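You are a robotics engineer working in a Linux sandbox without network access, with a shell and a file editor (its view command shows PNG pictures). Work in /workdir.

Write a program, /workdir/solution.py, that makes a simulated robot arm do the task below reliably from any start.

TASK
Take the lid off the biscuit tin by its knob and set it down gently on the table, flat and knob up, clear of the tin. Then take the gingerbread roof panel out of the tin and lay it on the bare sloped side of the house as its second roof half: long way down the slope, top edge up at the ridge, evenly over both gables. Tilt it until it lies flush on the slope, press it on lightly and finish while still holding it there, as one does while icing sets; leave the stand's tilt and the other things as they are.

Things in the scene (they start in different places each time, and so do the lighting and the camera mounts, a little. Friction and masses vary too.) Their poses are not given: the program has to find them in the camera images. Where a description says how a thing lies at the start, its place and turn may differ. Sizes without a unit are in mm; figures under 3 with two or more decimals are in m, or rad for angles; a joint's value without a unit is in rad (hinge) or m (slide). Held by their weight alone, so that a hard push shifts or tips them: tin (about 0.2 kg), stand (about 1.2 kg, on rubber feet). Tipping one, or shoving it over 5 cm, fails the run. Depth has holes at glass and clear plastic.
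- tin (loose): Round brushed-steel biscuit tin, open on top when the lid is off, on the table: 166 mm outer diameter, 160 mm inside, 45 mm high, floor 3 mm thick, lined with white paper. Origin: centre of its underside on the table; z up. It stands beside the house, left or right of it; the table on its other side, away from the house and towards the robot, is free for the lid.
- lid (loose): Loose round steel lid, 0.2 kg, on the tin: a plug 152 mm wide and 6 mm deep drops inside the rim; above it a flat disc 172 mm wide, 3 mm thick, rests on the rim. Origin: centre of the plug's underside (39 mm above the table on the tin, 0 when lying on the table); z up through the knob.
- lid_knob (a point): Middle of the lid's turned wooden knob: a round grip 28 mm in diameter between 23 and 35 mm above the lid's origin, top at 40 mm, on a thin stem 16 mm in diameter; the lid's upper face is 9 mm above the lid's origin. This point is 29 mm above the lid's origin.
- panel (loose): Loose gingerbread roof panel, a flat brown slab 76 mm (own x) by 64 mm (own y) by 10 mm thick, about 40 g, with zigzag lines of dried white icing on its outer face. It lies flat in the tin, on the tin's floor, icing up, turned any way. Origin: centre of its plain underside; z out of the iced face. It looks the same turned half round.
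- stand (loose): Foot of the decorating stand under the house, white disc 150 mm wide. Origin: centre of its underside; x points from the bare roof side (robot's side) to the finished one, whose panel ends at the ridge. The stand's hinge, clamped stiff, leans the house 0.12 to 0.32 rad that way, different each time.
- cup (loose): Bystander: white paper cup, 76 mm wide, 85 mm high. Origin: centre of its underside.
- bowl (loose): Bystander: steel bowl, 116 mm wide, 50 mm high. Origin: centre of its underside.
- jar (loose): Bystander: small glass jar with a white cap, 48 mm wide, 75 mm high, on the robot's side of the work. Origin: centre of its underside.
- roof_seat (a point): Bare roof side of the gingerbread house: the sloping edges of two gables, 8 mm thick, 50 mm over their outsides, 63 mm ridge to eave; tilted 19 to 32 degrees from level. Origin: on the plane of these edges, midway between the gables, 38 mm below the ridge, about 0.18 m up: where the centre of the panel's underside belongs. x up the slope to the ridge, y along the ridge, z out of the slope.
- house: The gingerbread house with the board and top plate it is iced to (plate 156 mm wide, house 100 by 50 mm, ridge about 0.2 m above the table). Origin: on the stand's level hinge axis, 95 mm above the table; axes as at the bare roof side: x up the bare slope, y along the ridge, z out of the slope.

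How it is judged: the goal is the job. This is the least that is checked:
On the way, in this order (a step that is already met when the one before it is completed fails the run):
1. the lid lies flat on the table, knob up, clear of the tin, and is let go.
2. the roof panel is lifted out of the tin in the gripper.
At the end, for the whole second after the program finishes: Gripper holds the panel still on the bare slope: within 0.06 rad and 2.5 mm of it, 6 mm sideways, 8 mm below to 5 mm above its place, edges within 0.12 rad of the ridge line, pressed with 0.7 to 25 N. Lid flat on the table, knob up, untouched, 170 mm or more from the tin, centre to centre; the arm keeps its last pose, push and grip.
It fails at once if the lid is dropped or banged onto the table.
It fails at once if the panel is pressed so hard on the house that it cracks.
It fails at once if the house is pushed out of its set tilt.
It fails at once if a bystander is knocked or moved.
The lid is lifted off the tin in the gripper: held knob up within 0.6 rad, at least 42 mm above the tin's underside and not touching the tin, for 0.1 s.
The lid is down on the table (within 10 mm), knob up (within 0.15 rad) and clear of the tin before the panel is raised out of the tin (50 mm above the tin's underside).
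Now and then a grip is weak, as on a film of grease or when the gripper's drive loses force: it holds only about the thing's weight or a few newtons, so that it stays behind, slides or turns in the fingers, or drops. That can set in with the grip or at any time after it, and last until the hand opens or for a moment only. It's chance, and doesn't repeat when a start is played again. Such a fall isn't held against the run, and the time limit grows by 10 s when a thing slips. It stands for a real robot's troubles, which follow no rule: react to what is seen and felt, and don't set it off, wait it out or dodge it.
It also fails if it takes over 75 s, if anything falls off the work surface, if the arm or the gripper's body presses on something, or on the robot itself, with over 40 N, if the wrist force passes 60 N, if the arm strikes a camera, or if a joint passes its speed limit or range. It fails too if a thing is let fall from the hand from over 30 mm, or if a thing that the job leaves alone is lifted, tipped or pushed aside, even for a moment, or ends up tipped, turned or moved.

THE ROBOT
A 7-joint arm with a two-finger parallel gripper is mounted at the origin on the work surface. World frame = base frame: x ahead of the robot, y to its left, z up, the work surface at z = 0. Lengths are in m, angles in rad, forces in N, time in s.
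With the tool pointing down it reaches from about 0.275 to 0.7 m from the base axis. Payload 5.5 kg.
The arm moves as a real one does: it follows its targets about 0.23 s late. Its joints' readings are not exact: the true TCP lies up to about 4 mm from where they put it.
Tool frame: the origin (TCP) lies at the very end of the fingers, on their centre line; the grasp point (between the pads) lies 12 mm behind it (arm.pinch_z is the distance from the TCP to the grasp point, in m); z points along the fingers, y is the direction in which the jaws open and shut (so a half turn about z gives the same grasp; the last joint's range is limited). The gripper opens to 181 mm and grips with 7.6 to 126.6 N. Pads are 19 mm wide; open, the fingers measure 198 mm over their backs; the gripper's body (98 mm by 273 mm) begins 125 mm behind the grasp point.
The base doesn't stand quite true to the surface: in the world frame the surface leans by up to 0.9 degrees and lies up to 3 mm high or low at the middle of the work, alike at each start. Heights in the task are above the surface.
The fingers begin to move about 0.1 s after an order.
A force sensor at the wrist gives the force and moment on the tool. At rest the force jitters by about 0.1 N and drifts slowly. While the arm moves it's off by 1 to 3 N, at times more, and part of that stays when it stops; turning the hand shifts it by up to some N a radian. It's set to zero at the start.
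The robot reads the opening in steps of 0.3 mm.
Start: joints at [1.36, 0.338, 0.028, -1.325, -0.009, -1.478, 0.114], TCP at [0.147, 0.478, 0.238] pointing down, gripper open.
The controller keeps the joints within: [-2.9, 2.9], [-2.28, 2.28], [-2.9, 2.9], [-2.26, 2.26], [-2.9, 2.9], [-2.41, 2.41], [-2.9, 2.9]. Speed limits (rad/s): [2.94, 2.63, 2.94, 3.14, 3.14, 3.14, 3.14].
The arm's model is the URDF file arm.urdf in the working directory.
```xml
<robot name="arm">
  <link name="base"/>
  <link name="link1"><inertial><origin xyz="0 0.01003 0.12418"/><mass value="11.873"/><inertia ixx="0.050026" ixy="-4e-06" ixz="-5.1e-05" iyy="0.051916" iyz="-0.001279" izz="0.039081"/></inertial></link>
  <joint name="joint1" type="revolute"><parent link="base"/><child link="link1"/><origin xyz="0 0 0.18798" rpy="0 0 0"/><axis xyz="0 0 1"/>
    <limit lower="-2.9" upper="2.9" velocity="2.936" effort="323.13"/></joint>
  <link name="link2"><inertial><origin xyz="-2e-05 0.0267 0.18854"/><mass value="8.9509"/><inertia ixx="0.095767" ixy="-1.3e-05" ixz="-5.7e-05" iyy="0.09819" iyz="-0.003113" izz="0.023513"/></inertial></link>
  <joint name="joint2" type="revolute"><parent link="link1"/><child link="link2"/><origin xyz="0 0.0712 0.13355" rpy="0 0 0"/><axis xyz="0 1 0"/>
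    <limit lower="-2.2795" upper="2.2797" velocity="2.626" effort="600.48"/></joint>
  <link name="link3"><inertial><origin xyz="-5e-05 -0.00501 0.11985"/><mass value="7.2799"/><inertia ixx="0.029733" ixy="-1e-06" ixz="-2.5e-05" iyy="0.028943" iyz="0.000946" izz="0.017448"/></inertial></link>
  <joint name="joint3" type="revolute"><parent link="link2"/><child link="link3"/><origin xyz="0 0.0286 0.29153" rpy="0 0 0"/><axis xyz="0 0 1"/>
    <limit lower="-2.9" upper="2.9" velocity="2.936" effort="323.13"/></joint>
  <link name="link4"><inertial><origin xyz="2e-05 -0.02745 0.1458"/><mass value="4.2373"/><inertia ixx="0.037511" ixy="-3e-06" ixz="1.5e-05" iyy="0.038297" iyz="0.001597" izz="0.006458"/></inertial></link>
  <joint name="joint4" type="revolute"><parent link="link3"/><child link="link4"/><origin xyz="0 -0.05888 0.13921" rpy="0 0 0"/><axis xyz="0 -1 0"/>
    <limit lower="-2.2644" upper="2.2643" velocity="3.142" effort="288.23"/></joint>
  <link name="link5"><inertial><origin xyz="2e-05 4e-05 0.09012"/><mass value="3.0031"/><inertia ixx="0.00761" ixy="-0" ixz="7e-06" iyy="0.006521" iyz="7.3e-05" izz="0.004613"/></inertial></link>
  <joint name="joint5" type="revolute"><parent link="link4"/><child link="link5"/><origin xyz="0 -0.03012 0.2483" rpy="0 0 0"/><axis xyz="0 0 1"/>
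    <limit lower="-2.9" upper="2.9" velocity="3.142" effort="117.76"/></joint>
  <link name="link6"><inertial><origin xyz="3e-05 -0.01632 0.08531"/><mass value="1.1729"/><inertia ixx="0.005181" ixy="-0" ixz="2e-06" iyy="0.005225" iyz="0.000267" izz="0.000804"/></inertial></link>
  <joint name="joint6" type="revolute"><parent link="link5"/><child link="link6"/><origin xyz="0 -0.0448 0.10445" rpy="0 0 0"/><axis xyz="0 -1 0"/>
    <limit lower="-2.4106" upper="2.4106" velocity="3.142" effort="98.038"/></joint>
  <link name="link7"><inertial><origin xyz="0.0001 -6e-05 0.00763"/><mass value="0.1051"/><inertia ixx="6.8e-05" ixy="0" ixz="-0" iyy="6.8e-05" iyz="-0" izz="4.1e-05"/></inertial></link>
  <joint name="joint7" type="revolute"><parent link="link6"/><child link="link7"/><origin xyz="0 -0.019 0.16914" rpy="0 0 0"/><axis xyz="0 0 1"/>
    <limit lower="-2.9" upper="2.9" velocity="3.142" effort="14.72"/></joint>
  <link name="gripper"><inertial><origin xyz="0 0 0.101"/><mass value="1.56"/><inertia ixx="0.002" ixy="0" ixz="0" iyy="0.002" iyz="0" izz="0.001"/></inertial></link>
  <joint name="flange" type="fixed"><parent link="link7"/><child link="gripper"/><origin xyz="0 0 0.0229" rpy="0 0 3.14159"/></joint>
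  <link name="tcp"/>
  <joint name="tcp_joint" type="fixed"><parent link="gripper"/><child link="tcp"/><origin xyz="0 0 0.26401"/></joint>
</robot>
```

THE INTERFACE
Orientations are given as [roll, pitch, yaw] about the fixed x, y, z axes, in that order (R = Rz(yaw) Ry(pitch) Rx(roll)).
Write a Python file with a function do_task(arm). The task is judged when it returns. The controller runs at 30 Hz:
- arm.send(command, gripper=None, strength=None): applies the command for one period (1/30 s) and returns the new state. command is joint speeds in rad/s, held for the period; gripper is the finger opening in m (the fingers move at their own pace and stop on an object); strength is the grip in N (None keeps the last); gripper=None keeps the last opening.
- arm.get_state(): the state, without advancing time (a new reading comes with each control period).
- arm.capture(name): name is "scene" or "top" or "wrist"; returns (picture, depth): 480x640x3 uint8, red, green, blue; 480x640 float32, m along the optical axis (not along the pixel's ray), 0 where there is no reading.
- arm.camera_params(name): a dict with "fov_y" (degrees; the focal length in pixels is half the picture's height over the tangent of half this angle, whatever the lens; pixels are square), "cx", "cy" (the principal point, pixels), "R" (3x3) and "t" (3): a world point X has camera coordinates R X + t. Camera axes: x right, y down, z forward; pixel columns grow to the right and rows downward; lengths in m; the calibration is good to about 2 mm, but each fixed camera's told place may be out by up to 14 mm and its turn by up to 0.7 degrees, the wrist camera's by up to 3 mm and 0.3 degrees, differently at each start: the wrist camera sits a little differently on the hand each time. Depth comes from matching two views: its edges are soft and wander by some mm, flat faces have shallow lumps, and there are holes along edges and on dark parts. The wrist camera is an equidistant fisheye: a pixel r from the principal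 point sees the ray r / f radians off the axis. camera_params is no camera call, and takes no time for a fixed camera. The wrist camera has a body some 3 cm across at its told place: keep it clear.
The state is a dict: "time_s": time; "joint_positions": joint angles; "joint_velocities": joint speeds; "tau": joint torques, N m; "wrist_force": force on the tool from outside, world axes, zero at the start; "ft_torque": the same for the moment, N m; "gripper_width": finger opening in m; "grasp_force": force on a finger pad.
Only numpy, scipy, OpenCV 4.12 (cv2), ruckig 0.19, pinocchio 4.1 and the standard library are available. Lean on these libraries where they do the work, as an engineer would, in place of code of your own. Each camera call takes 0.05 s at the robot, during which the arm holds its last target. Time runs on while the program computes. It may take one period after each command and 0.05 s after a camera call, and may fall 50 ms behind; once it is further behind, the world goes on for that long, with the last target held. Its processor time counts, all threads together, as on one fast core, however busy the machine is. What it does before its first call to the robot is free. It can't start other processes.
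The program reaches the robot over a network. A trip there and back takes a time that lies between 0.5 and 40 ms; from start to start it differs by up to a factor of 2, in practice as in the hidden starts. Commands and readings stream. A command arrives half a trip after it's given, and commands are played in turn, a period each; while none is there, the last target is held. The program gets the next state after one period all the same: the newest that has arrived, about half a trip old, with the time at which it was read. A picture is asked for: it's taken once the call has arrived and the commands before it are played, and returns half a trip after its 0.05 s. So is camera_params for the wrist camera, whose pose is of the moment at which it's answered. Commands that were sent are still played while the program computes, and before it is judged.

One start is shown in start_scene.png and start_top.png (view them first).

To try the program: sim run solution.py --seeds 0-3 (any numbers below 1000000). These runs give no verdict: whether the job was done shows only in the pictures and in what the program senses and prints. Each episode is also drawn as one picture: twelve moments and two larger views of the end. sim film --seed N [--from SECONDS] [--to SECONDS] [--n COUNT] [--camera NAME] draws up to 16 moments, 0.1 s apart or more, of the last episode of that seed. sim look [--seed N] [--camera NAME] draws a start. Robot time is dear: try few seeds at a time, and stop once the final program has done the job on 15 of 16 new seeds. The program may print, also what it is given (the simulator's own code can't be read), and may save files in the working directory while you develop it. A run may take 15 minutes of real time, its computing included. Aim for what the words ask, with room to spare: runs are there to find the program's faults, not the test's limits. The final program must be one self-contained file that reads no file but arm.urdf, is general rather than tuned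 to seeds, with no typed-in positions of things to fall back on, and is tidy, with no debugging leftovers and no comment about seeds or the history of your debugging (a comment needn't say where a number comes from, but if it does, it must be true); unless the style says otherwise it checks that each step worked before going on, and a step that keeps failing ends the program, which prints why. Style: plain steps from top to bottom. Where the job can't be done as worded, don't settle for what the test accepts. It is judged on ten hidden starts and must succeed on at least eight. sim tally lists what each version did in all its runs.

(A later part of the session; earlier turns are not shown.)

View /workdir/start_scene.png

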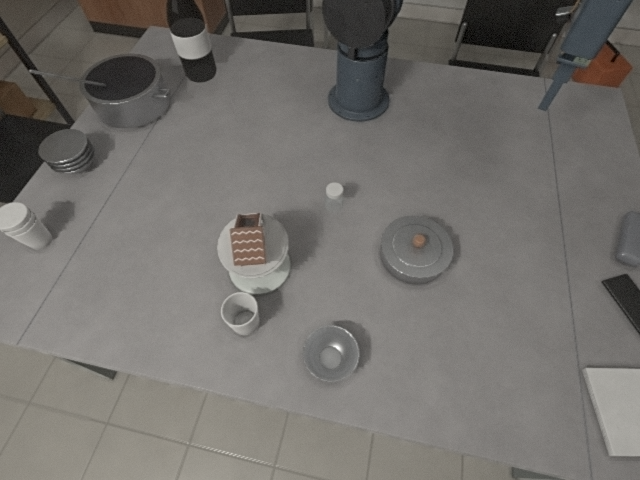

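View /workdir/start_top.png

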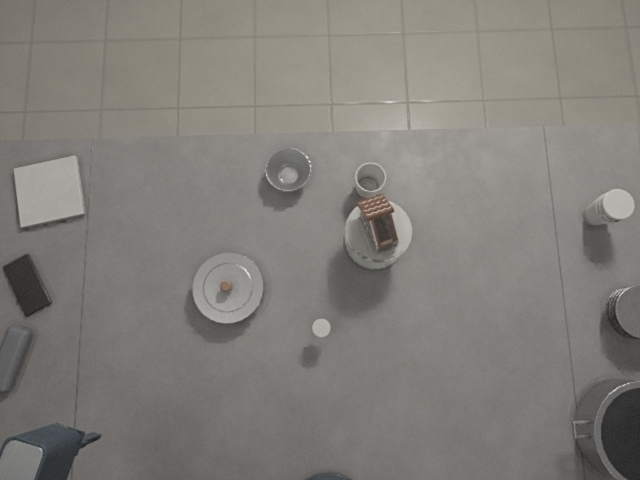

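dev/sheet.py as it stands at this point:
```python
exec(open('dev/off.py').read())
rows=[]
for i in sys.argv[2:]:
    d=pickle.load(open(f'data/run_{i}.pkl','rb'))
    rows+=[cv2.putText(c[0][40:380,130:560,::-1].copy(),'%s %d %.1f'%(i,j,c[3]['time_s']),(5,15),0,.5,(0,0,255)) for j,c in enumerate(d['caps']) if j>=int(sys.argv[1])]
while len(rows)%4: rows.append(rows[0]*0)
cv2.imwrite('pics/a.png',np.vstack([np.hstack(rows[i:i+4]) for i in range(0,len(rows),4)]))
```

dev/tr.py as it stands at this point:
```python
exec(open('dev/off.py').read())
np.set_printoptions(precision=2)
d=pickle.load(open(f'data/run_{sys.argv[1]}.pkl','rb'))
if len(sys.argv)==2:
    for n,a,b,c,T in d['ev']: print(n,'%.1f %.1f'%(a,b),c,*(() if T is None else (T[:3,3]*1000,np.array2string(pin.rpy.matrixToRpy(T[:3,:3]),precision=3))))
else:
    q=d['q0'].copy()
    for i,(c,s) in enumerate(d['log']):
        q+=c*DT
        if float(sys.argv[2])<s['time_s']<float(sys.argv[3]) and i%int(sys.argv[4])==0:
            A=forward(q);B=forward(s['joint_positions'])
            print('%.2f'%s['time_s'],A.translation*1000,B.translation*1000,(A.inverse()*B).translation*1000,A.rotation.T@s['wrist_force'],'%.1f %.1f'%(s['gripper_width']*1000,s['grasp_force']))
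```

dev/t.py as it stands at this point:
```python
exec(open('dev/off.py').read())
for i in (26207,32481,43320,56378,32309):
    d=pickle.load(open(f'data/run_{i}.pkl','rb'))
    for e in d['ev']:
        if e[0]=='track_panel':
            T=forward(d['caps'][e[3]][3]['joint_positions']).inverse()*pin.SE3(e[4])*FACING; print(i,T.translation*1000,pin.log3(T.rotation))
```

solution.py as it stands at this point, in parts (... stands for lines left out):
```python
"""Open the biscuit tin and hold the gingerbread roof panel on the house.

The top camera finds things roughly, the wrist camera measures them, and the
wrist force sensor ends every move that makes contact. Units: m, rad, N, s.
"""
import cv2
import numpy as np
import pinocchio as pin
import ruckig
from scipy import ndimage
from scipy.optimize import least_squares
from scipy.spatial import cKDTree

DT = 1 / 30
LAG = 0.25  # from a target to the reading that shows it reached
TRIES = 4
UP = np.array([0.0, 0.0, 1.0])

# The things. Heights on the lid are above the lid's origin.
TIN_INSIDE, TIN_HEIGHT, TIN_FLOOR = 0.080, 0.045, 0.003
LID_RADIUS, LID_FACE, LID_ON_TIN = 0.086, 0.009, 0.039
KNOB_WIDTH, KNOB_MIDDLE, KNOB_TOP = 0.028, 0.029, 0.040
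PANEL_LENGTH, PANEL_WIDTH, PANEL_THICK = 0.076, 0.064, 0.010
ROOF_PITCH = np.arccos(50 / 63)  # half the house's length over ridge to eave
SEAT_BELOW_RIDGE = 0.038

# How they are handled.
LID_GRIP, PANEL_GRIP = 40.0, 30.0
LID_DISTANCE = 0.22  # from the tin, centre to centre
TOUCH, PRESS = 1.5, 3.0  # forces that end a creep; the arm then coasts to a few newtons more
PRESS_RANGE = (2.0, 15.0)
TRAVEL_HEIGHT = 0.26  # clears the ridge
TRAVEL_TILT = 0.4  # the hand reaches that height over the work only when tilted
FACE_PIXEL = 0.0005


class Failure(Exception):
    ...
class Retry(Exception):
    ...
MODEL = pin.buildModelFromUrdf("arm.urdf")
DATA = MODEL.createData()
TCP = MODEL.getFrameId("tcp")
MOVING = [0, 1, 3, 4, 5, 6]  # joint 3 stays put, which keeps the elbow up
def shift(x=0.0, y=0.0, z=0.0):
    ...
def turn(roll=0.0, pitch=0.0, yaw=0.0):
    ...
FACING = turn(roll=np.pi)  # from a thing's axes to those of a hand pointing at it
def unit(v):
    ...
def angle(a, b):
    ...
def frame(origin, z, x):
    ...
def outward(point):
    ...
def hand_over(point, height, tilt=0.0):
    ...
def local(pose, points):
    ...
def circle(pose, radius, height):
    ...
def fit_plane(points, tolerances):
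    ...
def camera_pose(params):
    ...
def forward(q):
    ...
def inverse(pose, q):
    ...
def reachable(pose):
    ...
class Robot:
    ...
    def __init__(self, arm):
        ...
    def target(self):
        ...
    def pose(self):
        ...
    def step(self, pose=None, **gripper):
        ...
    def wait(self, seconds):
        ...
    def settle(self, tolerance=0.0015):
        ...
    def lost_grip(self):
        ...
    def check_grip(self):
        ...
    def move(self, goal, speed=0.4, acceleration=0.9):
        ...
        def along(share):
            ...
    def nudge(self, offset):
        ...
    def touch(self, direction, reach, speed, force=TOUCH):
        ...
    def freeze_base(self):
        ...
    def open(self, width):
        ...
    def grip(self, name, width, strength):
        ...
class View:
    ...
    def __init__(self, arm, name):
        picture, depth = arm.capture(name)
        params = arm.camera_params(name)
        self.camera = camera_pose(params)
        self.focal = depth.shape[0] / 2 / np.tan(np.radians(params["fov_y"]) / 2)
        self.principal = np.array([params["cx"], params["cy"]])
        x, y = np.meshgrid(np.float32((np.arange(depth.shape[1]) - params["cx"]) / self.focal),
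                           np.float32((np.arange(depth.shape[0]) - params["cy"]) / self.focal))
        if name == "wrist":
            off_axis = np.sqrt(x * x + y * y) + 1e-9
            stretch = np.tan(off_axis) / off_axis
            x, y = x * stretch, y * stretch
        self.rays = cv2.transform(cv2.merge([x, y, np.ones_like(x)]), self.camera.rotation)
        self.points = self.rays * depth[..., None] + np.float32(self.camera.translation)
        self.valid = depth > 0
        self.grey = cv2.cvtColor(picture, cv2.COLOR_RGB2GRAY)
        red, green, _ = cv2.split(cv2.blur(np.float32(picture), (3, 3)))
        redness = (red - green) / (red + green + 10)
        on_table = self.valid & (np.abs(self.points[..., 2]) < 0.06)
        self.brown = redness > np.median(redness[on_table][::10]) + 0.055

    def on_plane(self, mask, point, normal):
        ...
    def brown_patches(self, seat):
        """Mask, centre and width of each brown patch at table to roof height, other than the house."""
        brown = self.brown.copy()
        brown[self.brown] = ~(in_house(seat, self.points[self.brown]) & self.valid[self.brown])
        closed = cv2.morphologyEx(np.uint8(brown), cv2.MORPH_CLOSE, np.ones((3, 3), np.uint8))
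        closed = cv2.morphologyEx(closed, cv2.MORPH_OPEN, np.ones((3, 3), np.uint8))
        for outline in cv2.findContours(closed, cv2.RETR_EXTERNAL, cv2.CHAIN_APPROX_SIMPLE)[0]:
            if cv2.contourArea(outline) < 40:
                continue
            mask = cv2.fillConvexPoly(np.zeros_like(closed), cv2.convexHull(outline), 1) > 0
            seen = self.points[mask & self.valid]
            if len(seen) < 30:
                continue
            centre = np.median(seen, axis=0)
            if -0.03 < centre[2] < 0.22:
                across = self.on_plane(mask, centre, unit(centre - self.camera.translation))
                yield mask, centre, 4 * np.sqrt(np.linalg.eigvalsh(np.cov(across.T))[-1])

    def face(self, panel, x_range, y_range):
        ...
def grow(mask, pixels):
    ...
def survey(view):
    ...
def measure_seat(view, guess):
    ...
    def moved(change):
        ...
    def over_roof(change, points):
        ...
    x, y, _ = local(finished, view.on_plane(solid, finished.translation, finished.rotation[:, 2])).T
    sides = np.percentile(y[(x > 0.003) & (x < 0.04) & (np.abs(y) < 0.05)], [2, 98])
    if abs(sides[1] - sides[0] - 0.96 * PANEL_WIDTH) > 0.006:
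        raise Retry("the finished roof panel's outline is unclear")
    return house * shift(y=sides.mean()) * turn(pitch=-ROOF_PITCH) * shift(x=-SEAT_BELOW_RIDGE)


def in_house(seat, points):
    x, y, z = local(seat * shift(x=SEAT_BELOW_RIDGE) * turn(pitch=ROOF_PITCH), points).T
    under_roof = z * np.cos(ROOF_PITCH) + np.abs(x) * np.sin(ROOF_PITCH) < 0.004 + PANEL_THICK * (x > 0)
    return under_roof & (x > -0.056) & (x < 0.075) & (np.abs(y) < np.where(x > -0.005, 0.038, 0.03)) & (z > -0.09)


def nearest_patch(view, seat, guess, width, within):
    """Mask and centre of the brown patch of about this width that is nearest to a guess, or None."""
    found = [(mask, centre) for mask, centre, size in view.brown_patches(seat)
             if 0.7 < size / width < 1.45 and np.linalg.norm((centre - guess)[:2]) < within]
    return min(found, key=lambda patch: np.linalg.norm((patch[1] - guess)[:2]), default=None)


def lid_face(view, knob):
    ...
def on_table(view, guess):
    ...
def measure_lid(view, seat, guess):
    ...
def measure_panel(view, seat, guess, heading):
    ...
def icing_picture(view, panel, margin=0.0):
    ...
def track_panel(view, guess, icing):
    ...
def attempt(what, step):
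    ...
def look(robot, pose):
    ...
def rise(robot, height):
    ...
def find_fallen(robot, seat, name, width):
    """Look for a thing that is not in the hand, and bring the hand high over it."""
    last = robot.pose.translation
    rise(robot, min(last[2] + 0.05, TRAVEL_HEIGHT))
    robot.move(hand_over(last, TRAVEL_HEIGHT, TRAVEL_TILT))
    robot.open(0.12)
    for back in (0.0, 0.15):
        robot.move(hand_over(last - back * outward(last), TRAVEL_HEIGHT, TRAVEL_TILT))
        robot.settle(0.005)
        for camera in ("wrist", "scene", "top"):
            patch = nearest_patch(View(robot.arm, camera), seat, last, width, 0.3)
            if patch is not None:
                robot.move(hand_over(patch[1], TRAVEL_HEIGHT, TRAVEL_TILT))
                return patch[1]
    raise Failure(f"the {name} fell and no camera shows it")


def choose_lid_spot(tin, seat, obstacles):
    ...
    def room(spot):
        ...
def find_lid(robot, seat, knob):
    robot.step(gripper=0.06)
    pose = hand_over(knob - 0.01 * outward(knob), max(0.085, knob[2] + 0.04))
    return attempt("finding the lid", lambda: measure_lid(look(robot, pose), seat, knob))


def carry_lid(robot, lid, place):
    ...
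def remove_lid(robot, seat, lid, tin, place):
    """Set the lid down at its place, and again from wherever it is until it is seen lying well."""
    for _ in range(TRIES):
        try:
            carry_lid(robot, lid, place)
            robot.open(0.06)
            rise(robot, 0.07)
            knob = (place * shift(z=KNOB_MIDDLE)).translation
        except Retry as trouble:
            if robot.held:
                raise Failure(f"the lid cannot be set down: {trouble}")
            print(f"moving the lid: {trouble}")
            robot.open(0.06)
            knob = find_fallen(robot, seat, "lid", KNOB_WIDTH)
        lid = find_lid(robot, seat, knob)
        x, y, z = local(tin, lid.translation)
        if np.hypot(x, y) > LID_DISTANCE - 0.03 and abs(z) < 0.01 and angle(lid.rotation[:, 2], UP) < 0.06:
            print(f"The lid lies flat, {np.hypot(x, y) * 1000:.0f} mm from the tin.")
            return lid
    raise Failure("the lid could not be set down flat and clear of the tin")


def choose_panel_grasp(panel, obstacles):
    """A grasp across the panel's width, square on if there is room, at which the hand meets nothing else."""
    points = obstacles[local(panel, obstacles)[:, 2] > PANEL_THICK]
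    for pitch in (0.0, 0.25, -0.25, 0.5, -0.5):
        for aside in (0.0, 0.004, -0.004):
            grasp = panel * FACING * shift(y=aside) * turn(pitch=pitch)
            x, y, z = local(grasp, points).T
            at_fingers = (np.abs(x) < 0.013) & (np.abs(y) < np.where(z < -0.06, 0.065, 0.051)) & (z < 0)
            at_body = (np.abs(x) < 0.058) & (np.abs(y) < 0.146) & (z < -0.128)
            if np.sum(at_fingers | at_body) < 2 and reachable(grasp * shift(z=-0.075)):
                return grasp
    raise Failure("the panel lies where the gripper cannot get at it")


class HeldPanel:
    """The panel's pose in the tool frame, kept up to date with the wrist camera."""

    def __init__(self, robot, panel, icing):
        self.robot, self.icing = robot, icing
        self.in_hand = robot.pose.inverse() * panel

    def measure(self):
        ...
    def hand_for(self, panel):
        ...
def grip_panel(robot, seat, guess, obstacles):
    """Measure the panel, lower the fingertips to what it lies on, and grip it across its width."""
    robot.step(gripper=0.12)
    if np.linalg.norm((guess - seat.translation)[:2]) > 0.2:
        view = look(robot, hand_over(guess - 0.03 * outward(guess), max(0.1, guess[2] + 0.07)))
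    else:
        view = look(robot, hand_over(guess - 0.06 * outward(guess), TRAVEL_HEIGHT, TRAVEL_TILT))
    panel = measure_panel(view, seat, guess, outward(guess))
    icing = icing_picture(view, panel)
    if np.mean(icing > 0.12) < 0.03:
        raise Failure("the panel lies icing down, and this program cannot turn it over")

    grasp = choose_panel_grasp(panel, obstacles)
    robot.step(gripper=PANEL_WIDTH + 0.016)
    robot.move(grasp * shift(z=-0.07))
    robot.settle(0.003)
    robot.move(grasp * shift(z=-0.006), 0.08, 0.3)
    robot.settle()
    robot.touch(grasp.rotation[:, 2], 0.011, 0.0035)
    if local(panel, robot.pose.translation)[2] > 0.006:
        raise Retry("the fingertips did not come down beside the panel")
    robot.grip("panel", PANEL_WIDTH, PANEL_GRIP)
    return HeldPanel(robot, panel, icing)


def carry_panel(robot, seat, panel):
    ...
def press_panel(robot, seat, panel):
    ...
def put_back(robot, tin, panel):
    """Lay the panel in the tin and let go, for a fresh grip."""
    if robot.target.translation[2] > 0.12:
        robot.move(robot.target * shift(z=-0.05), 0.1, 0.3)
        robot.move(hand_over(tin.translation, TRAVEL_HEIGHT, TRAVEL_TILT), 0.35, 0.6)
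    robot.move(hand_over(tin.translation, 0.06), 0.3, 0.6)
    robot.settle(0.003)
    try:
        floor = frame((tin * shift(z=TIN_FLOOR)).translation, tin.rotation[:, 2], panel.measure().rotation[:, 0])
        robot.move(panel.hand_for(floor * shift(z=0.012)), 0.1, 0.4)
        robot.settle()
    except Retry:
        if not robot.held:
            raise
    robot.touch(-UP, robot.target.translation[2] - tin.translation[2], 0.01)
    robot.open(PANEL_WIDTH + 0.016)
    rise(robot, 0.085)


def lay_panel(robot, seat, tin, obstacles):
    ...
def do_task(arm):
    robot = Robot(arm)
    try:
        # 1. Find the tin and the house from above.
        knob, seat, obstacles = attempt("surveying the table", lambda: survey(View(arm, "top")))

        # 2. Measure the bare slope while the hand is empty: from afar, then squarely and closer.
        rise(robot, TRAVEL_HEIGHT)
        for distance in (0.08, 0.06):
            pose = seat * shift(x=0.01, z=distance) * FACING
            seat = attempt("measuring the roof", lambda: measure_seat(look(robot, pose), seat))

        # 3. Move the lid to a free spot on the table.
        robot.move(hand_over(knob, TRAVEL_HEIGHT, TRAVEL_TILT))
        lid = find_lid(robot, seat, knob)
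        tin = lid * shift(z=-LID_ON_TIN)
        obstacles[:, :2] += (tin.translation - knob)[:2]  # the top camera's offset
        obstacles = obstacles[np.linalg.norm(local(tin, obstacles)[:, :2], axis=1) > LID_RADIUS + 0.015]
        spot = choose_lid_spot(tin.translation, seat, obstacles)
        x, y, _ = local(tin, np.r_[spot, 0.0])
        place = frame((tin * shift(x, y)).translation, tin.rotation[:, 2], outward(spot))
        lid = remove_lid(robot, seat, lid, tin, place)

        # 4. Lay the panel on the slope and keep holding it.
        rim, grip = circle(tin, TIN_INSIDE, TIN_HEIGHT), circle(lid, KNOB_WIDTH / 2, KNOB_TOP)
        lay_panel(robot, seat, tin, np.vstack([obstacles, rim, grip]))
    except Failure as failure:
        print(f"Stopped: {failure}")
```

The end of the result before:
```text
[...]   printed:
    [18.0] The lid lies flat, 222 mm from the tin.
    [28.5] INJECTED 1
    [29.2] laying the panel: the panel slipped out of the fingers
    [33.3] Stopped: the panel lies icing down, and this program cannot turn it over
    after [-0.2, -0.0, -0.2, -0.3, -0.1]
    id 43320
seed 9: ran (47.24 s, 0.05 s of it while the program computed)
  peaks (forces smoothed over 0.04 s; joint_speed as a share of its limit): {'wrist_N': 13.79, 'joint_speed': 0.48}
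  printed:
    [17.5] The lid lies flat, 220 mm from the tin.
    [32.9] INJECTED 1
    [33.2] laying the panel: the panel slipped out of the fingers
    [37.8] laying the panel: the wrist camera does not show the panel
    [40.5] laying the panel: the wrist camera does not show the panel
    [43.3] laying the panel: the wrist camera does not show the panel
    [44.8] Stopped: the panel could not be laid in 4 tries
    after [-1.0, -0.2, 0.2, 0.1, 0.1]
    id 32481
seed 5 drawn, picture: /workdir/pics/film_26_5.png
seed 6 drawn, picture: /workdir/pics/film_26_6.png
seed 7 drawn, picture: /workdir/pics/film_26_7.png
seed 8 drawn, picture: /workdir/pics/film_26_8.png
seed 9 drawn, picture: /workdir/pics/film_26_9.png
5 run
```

```bash
cd /workdir; python3 dev/sheet.py 4 32309; mv pics/a.png pics/b.png; python3 dev/sheet.py 8 43320 32481; python3 dev/tr.py 56378; python3 dev/tr.py 26207 26.5 28.5 1 | awk '{print $1,$(NF-1),$NF}' | uniq -f1; sim tally | tail -2
```

View /workdir/pics/b.png

View /workdir/pics/a.png

```text
measure_seat 3.4 3.4 1 [692.73  91.57 186.86] [-0.014 -0.397  0.267]
measure_seat 4.5 4.5 2 [692.73  91.02 187.19] [-0.014 -0.395  0.267]
measure_lid 7.5 7.5 3 [ 529.12 -159.17   45.42] [-0.011 -0.002 -0.292]
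grip 9.2 9.8 3
measure_lid 17.4 17.4 5 [ 330.22 -242.47    7.51] [-0.009 -0.007 -0.633]
measure_panel 19.0 19.0 6 [ 527.18 -157.37    8.29] [-0.007  0.006  0.887]
touch 22.4 25.3 6
grip 25.3 25.9 6
track_panel 27.0 27.0 7 [ 524.45 -159.55   71.01] [-0.014  0.009  0.886]
track_panel 30.4 30.4 8 [666.92  84.23 253.42] [-0.014 -0.395  0.266]
track_panel 32.1 32.1 9 [686.06  90.12 205.11] [-0.013 -0.397  0.267]
touch 33.0 36.1 9
track_panel 36.7 36.7 10 [692.84  91.23 187.42] [-0.013 -0.386  0.268]
track_panel 41.2 41.2 11 [ 527.22 -157.73   63.06] [-0.005  0.001 -0.293]
touch 42.4 44.3 11
measure_panel 46.4 46.4 12 [ 529.13 -158.99    8.12] [-0.006 -0.006 -0.301]
touch 48.9 51.8 12
grip 51.8 52.3 12
track_panel 53.4 53.4 13 [ 530.19 -158.51   71.05] [-0.01  -0.004 -0.301]
track_panel 56.2 56.2 14 [666.58  83.68 253.27] [-0.014 -0.398  0.266]
track_panel 57.9 57.9 15 [686.21  89.71 205.13] [-0.016 -0.397  0.268]
touch 58.9 61.9 15
track_panel 62.5 62.5 16 [693.27  91.05 187.58] [-0.017 -0.386  0.268]
26.51 63.5 30.0
27.04 63.9 9.5
27.07 63.9 4.2
27.16 63.5 30.0
version 6, dev/run_faults.py: 5 runs, on seeds 5-9; peak wrist force 14 N, highest fall 158 mm, largest shift of a thing to be left alone 18 mm
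The program as it stands hasn't run.
```

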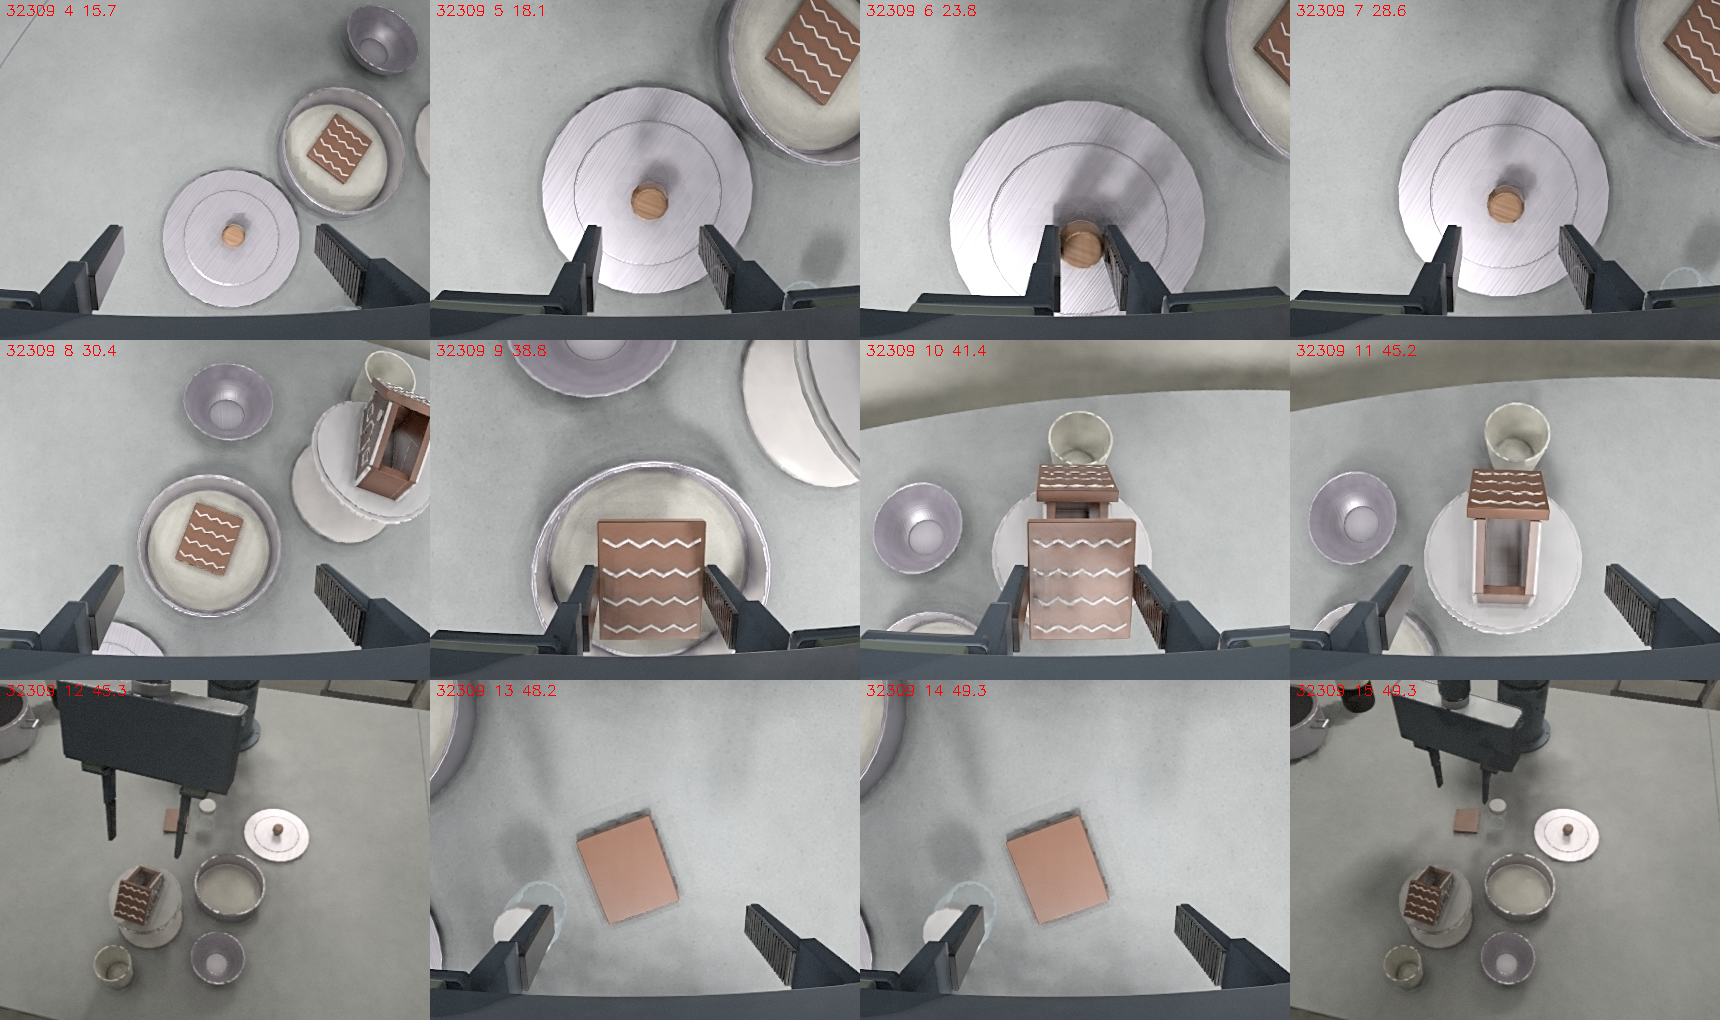

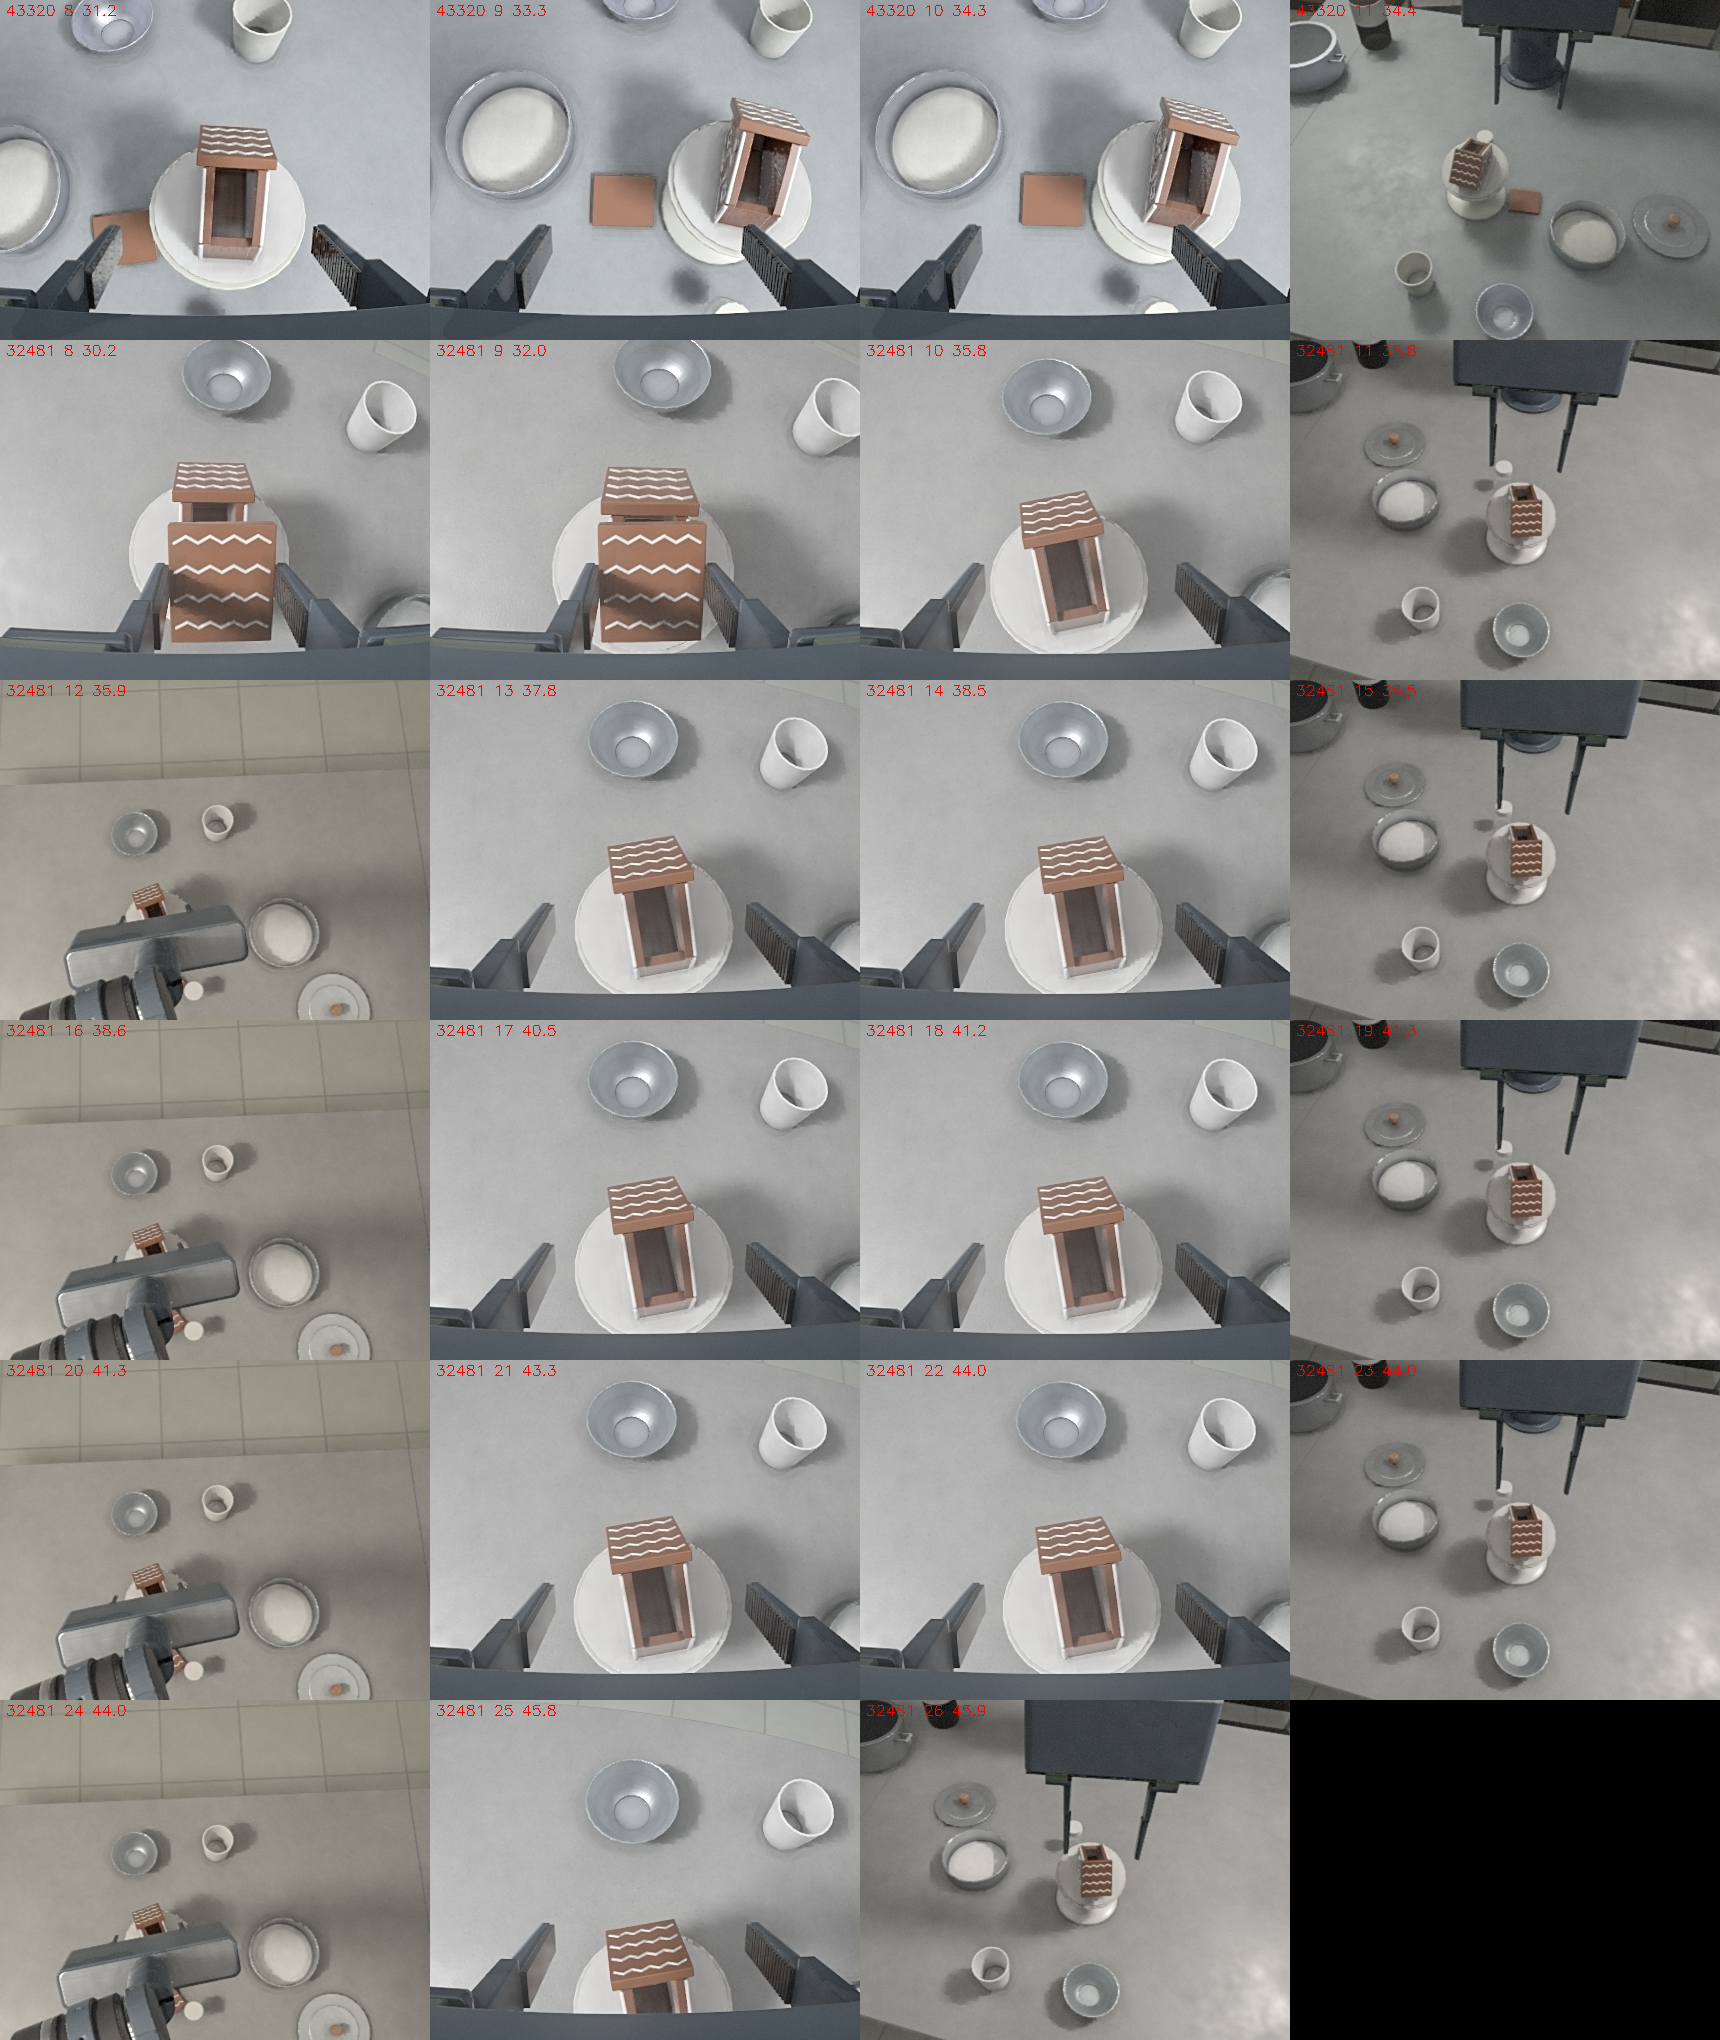

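```bash
cd /workdir; cat > dev/clear.py <<'E'
exec(open('dev/off.py').read())
import glob
for f in sorted(glob.glob('data/run_*.pkl')):
    d=pickle.load(open(f,'rb')); ev=lambda n:[pin.SE3(e[4]) for e in d['ev'] if e[0]==n]
    S=ev('measure_seat')[-1]; tin=ev('measure_lid')[0]*shift(z=-.039); P=ev('measure_panel')[0]
    k,_,o=survey(V(d['caps'][0],'top')); o[:,:2]+=(tin.translation-k)[:2]; o=o[np.linalg.norm(local(tin,o)[:,:2],axis=1)>.101]
    plate=S*shift(x=.038)*turn(pitch=ROOF_PITCH)*shift(z=-.084); rim=circle(plate,.078,0)
    o=np.vstack([o,circle(tin,.08,.045)]); r=''; worst=1
    for yaw in np.linspace(-1.57,1.57,24):
        p=frame(P.translation,P.rotation[:,2],outward(P.translation))*turn(yaw=yaw)
        x,y,z=local(p,rim).T; worst=min(worst,np.maximum.reduce([abs(x)-.049,abs(y)-.1365,.1365-z]).min())
        try: g=choose_panel_grasp(p,o); e=(p*FACING).inverse()*g; r+='.' if e.isIdentity(1e-6) else 't'
        except Failure: r+='X'
    print(f[9:-4],'tin-plate %.0f tin r %.0f panel off %.0f clearance %.0f'%tuple(1000*np.array([np.linalg.norm((plate.translation-tin.translation)[:2]),np.linalg.norm(tin.translation[:2]),np.linalg.norm((P.translation-tin.translation)[:2]),worst])),r)
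E
python3 dev/clear.py
```

```text
26207 tin-plate 284 tin r 556 panel off 7 clearance 44 ........................
32309 tin-plate 202 tin r 588 panel off 8 clearance 12 ........................
32481 tin-plate 300 tin r 565 panel off 13 clearance 56 ........................
3636 tin-plate 275 tin r 651 panel off 7 clearance 35 ........................
40114 tin-plate 319 tin r 641 panel off 11 clearance 66 ........................
40351 tin-plate 451 tin r 647 panel off 10 clearance 162 ........................
43320 tin-plate 278 tin r 635 panel off 10 clearance 35 ........................
56378 tin-plate 309 tin r 553 panel off 3 clearance 66 ........................
59305 tin-plate 328 tin r 592 panel off 6 clearance 81 ........................
61956 tin-plate 356 tin r 693 panel off 11 clearance 105 ........................
9139 tin-plate 342 tin r 657 panel off 9 clearance 92 ........................
```

```bash
cd /workdir; sed -e 's/^    o=np.vstack.*/    o[:,2]+=tin.translation[2]; v=(plate.translation-tin.translation)*[1,1,0]; m=shift(*unit(v)*(np.linalg.norm(v)-float(sys.argv[1]))); tin=m*tin; P=m*P; print("lean %.2f"%angle(plate.rotation[:,2],UP),end=" ")\n&/' dev/clear.py > dev/clear2.py; python3 dev/clear2.py .2; echo; python3 dev/clear2.py .22
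```

```text
lean 0.25 26207 tin-plate 200 tin r 593 panel off 7 clearance 3 ...........ttttttt......
lean 0.13 32309 tin-plate 200 tin r 589 panel off 8 clearance 12 ...........t....t.......
lean 0.25 32481 tin-plate 200 tin r 545 panel off 13 clearance 4 .........ttttttttt......
lean 0.24 3636 tin-plate 200 tin r 640 panel off 7 clearance 11 ...........Xt...tt......
lean 0.28 40114 tin-plate 200 tin r 658 panel off 11 clearance -3 ........tttttXXXX.......
lean 0.18 40351 tin-plate 200 tin r 652 panel off 10 clearance 13 ........XXXtttt.........
lean 0.21 43320 tin-plate 200 tin r 596 panel off 10 clearance 7 ........................
lean 0.26 56378 tin-plate 200 tin r 596 panel off 3 clearance 3 ....tttXXtttt...........
lean 0.23 59305 tin-plate 200 tin r 628 panel off 6 clearance 1 ..........ttttttttt.....
lean 0.21 61956 tin-plate 200 tin r 675 panel off 11 clearance 16 ........................
lean 0.21 9139 tin-plate 200 tin r 616 panel off 9 clearance 9 ........................

lean 0.25 26207 tin-plate 220 tin r 583 panel off 7 clearance 6 ........................
lean 0.13 32309 tin-plate 220 tin r 581 panel off 8 clearance 13 ........................
lean 0.25 32481 tin-plate 220 tin r 548 panel off 13 clearance 5 ..........ttt.ttt.......
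lean 0.24 3636 tin-plate 220 tin r 642 panel off 7 clearance 14 ........................
lean 0.28 40114 tin-plate 220 tin r 654 panel off 11 clearance 1 .........tttttXX........
lean 0.18 40351 tin-plate 220 tin r 648 panel off 10 clearance 15 ........tt...tt.........
lean 0.21 43320 tin-plate 220 tin r 605 panel off 10 clearance 10 ........................
lean 0.26 56378 tin-plate 220 tin r 586 panel off 3 clearance 5 .....ttttttt............
lean 0.23 59305 tin-plate 220 tin r 621 panel off 6 clearance 3 ...........tt...tt......
lean 0.21 61956 tin-plate 220 tin r 675 panel off 11 clearance 18 ........................
lean 0.21 9139 tin-plate 220 tin r 620 panel off 9 clearance 12 ........................
```

```bash
cd /workdir; cat dev/ed.py - > dev/e4.py <<'E'
rep('SEAT_BELOW_RIDGE = 0.038\n','SEAT_BELOW_RIDGE = 0.038\nPLATE_RADIUS, PLATE_BELOW_RIDGE = 0.078, 0.084\n')
rep('LID_GRIP, PANEL_GRIP = 40.0, 30.0\n','LID_GRIP, PANEL_GRIP = 40.0, 30.0\nLID_OPENING, PANEL_OPENING, VIEW_OPENING = 0.06, 0.08, 0.12\n')
s=s.replace('robot.open(0.06)','robot.open(LID_OPENING)').replace('gripper=0.06','gripper=LID_OPENING').replace('PANEL_WIDTH + 0.016','PANEL_OPENING').replace('robot.open(0.12)','robot.open(VIEW_OPENING)').replace('gripper=0.12','gripper=VIEW_OPENING')
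block('def in_house','def nearest_patch','''def ridge_of(seat):
    """The middle of the ridge, with z square to the plate."""
    return seat * shift(x=SEAT_BELOW_RIDGE) * turn(pitch=ROOF_PITCH)


def in_house(seat, points, margin):
    x, y, z = local(ridge_of(seat), points).T
    finished = x > -margin
    under_roof = z * np.cos(ROOF_PITCH) + np.abs(x) * np.sin(ROOF_PITCH) < margin + PANEL_THICK * finished
    in_plan = (x > -0.051 - margin) & (x < 0.07 + margin) & (np.abs(y) < np.where(finished, 0.033, 0.026) + margin)
    return under_roof & in_plan & (z > -PLATE_BELOW_RIDGE - margin)


def house_outline(seat):
    """Points on the plate's rim and over both slopes."""
    ridge = ridge_of(seat)
    slopes = [(ridge * turn(pitch=np.sign(x) * ROOF_PITCH) * shift(x, y, PANEL_THICK * (x > 0))).translation
              for x in np.linspace(-0.063, PANEL_LENGTH, 20) for y in np.linspace(-0.5, 0.5, 8) * PANEL_WIDTH]
    return np.vstack([circle(ridge, PLATE_RADIUS, -PLATE_BELOW_RIDGE), slopes])


''')
rep('''        self.focal =''','''        self.doubt = 0.005 if name == "wrist" else 0.035  # how far off its points may be
        self.focal =''')
rep('in_house(seat, self.points[self.brown])','in_house(seat, self.points[self.brown], self.doubt)')
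rep('''            if -0.03 < centre[2] < 0.22:''','''            if -0.03 < centre[2] < 0.22 and not in_house(seat, centre, self.doubt):''')
block('def choose_panel_grasp','class HeldPanel','''def hand_fits(hand, opening, obstacles):
    """Whether the fingers and the gripper's body, with some room to spare, meet none of these points."""
    x, y, z = local(hand, obstacles).T
    at_fingers = (np.abs(x) < 0.013) & (np.abs(y) < opening / 2 + np.where(z < -0.06, 0.025, 0.011)) & (z < 0.01)
    at_body = (np.abs(x) < 0.056) & (np.abs(y) < 0.144) & (z < -0.132)
    return not np.any(at_fingers | at_body)


def choose_panel_grasp(panel, obstacles):
    """A grasp across the panel's width: square on if there is room, else leaning."""
    points = obstacles[local(panel, obstacles)[:, 2] > PANEL_THICK]
    for pitch, roll, aside in itertools.product((0, 0.25, -0.25, 0.5, -0.5), (0, 0.05, -0.05), (0, 0.004, -0.004)):
        corner = 0.0095 * abs(np.sin(pitch)) + 0.045 * abs(roll)  # the lowest fingertip corner, below the TCP
        grasp = panel * shift(y=aside, z=corner) * FACING * turn(roll, pitch)
        above = grasp * shift(z=-0.07)
        if reachable(above) and hand_fits(grasp, PANEL_OPENING, points) and hand_fits(above, PANEL_OPENING, points):
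            return grasp
    raise Failure("the panel lies where the gripper cannot get at it")


''')
rep('import cv2\n','import itertools\n\nimport cv2\n')
block('    if np.linalg.norm((guess - seat.translation)[:2]) > 0.2','    panel = measure_panel(view','''    pose = hand_over(guess - 0.03 * outward(guess), max(0.11, guess[2] + 0.07))
    if not hand_fits(pose, VIEW_OPENING + 0.03, obstacles) or np.linalg.norm((guess - seat.translation)[:2]) < 0.15:
        pose = hand_over(guess - 0.06 * outward(guess), TRAVEL_HEIGHT, TRAVEL_TILT)
    view = look(robot, pose)
''')
rep('local(panel, robot.pose.translation)[2] > 0.006','local(grasp, robot.pose.translation)[2] < -0.0055')
rep('''    for back in (0.0, 0.15):''','''    for back in (0.03, 0.18):''')
rep('''        obstacles = obstacles[np.linalg.norm(local(tin, obstacles)[:, :2], axis=1) > LID_RADIUS + 0.015]
''','''        for known in (tin, ridge_of(seat) * shift(z=-PLATE_BELOW_RIDGE)):
            obstacles = obstacles[np.linalg.norm((obstacles - known.translation)[:, :2], axis=1) > 0.1]
        obstacles = np.vstack([obstacles, house_outline(seat)])
''')
rep('''        obstacles[:, :2] += (tin.translation - knob)[:2]  # the top camera's offset
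''','''        obstacles += tin.translation - knob * (1, 1, 0)  # the top camera's offset
''')
rep('''        robot.move(hand_over(last - back * outward(last), TRAVEL_HEIGHT, TRAVEL_TILT))''','''        radius = max(np.hypot(*last[:2]) - back, 0.38)
        robot.move(hand_over(radius * outward(last), TRAVEL_HEIGHT, TRAVEL_TILT))''')
open('solution.py','w').write(s)
E
python3 dev/e4.py
python3 - <<'E'
s=open('/workdir/dev/clear2.py').read()
s=s.replace("    o[:,2]+=","    o=o[np.linalg.norm((o-plate.translation)[:,:2],axis=1)>.1]; o[:,2]+=").replace("o=np.vstack([o,","o=np.vstack([o,house_outline(S),")
open('/workdir/dev/clear2.py','w').write(s)
E
python3 dev/clear2.py .2
cat > dev/t.py <<'E'
exec(open('dev/off.py').read())
d=pickle.load(open('data/run_32481.pkl','rb')); S=pin.SE3([e for e in d['ev'] if e[0]=='measure_seat'][-1][4])
for j in (10,11,12,16): c=d['caps'][j]; print(c[4],[(a,round(b,3)) for _,a,b in V(c,c[4]).brown_patches(S)])
q=d['q0']
for r in (.45,.4,.36,.33,.3,.27):
    try: q=inverse(hand_over(r*outward([.147,.478]),.26,.4),q); print(r,q)
    except Failure as e: print(r,e)
E
python3 dev/t.py
```

```text
lean 0.25 26207 tin-plate 200 tin r 593 panel off 7 clearance 3 ...........tttttt.......
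lean 0.13 32309 tin-plate 200 tin r 589 panel off 8 clearance 12 ...........tt...t.......
lean 0.25 32481 tin-plate 200 tin r 545 panel off 13 clearance 4 ..........t.tttttt......
lean 0.24 3636 tin-plate 200 tin r 640 panel off 7 clearance 11 ........................
lean 0.28 40114 tin-plate 200 tin r 658 panel off 11 clearance -3 ........ttttttttt.......
lean 0.18 40351 tin-plate 200 tin r 652 panel off 10 clearance 13 ........................
lean 0.21 43320 tin-plate 200 tin r 596 panel off 10 clearance 7 ........................
lean 0.26 56378 tin-plate 200 tin r 596 panel off 3 clearance 3 .....ttttttttt..........
lean 0.23 59305 tin-plate 200 tin r 628 panel off 6 clearance 1 ..........tttttttt......
lean 0.21 61956 tin-plate 200 tin r 675 panel off 11 clearance 16 ........................
lean 0.21 9139 tin-plate 200 tin r 616 panel off 9 clearance 9 ........................
wrist []
scene [(array([ 0.329 , -0.3232,  0.0309], dtype=float32), np.float64(0.033))]
top [(array([ 0.3434, -0.3227,  0.0429], dtype=float32), np.float64(0.027))]
top [(array([ 0.3433, -0.323 ,  0.0416], dtype=float32), np.float64(0.027)), (array([0.426 , 0.0403, 0.0137], dtype=float32), np.float64(0.057))]
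0.45 [ 1.4329 -0.1913  0.0281 -1.9626 -0.0819 -0.9782  0.2213]
0.4 [ 1.4707 -0.3185  0.0281 -2.0535 -0.0927 -1.0177  0.2599]
0.36 [ 1.5161 -0.4255  0.0281 -2.1164 -0.1063 -1.0664  0.3049]
0.33 [ 1.566  -0.5094  0.0281 -2.1576 -0.1219 -1.1148  0.3535]
0.3 [ 1.6407 -0.5969  0.0281 -2.1942 -0.1457 -1.1762  0.4255]
0.27 the arm cannot reach [0.079 0.258 0.26 ]
```

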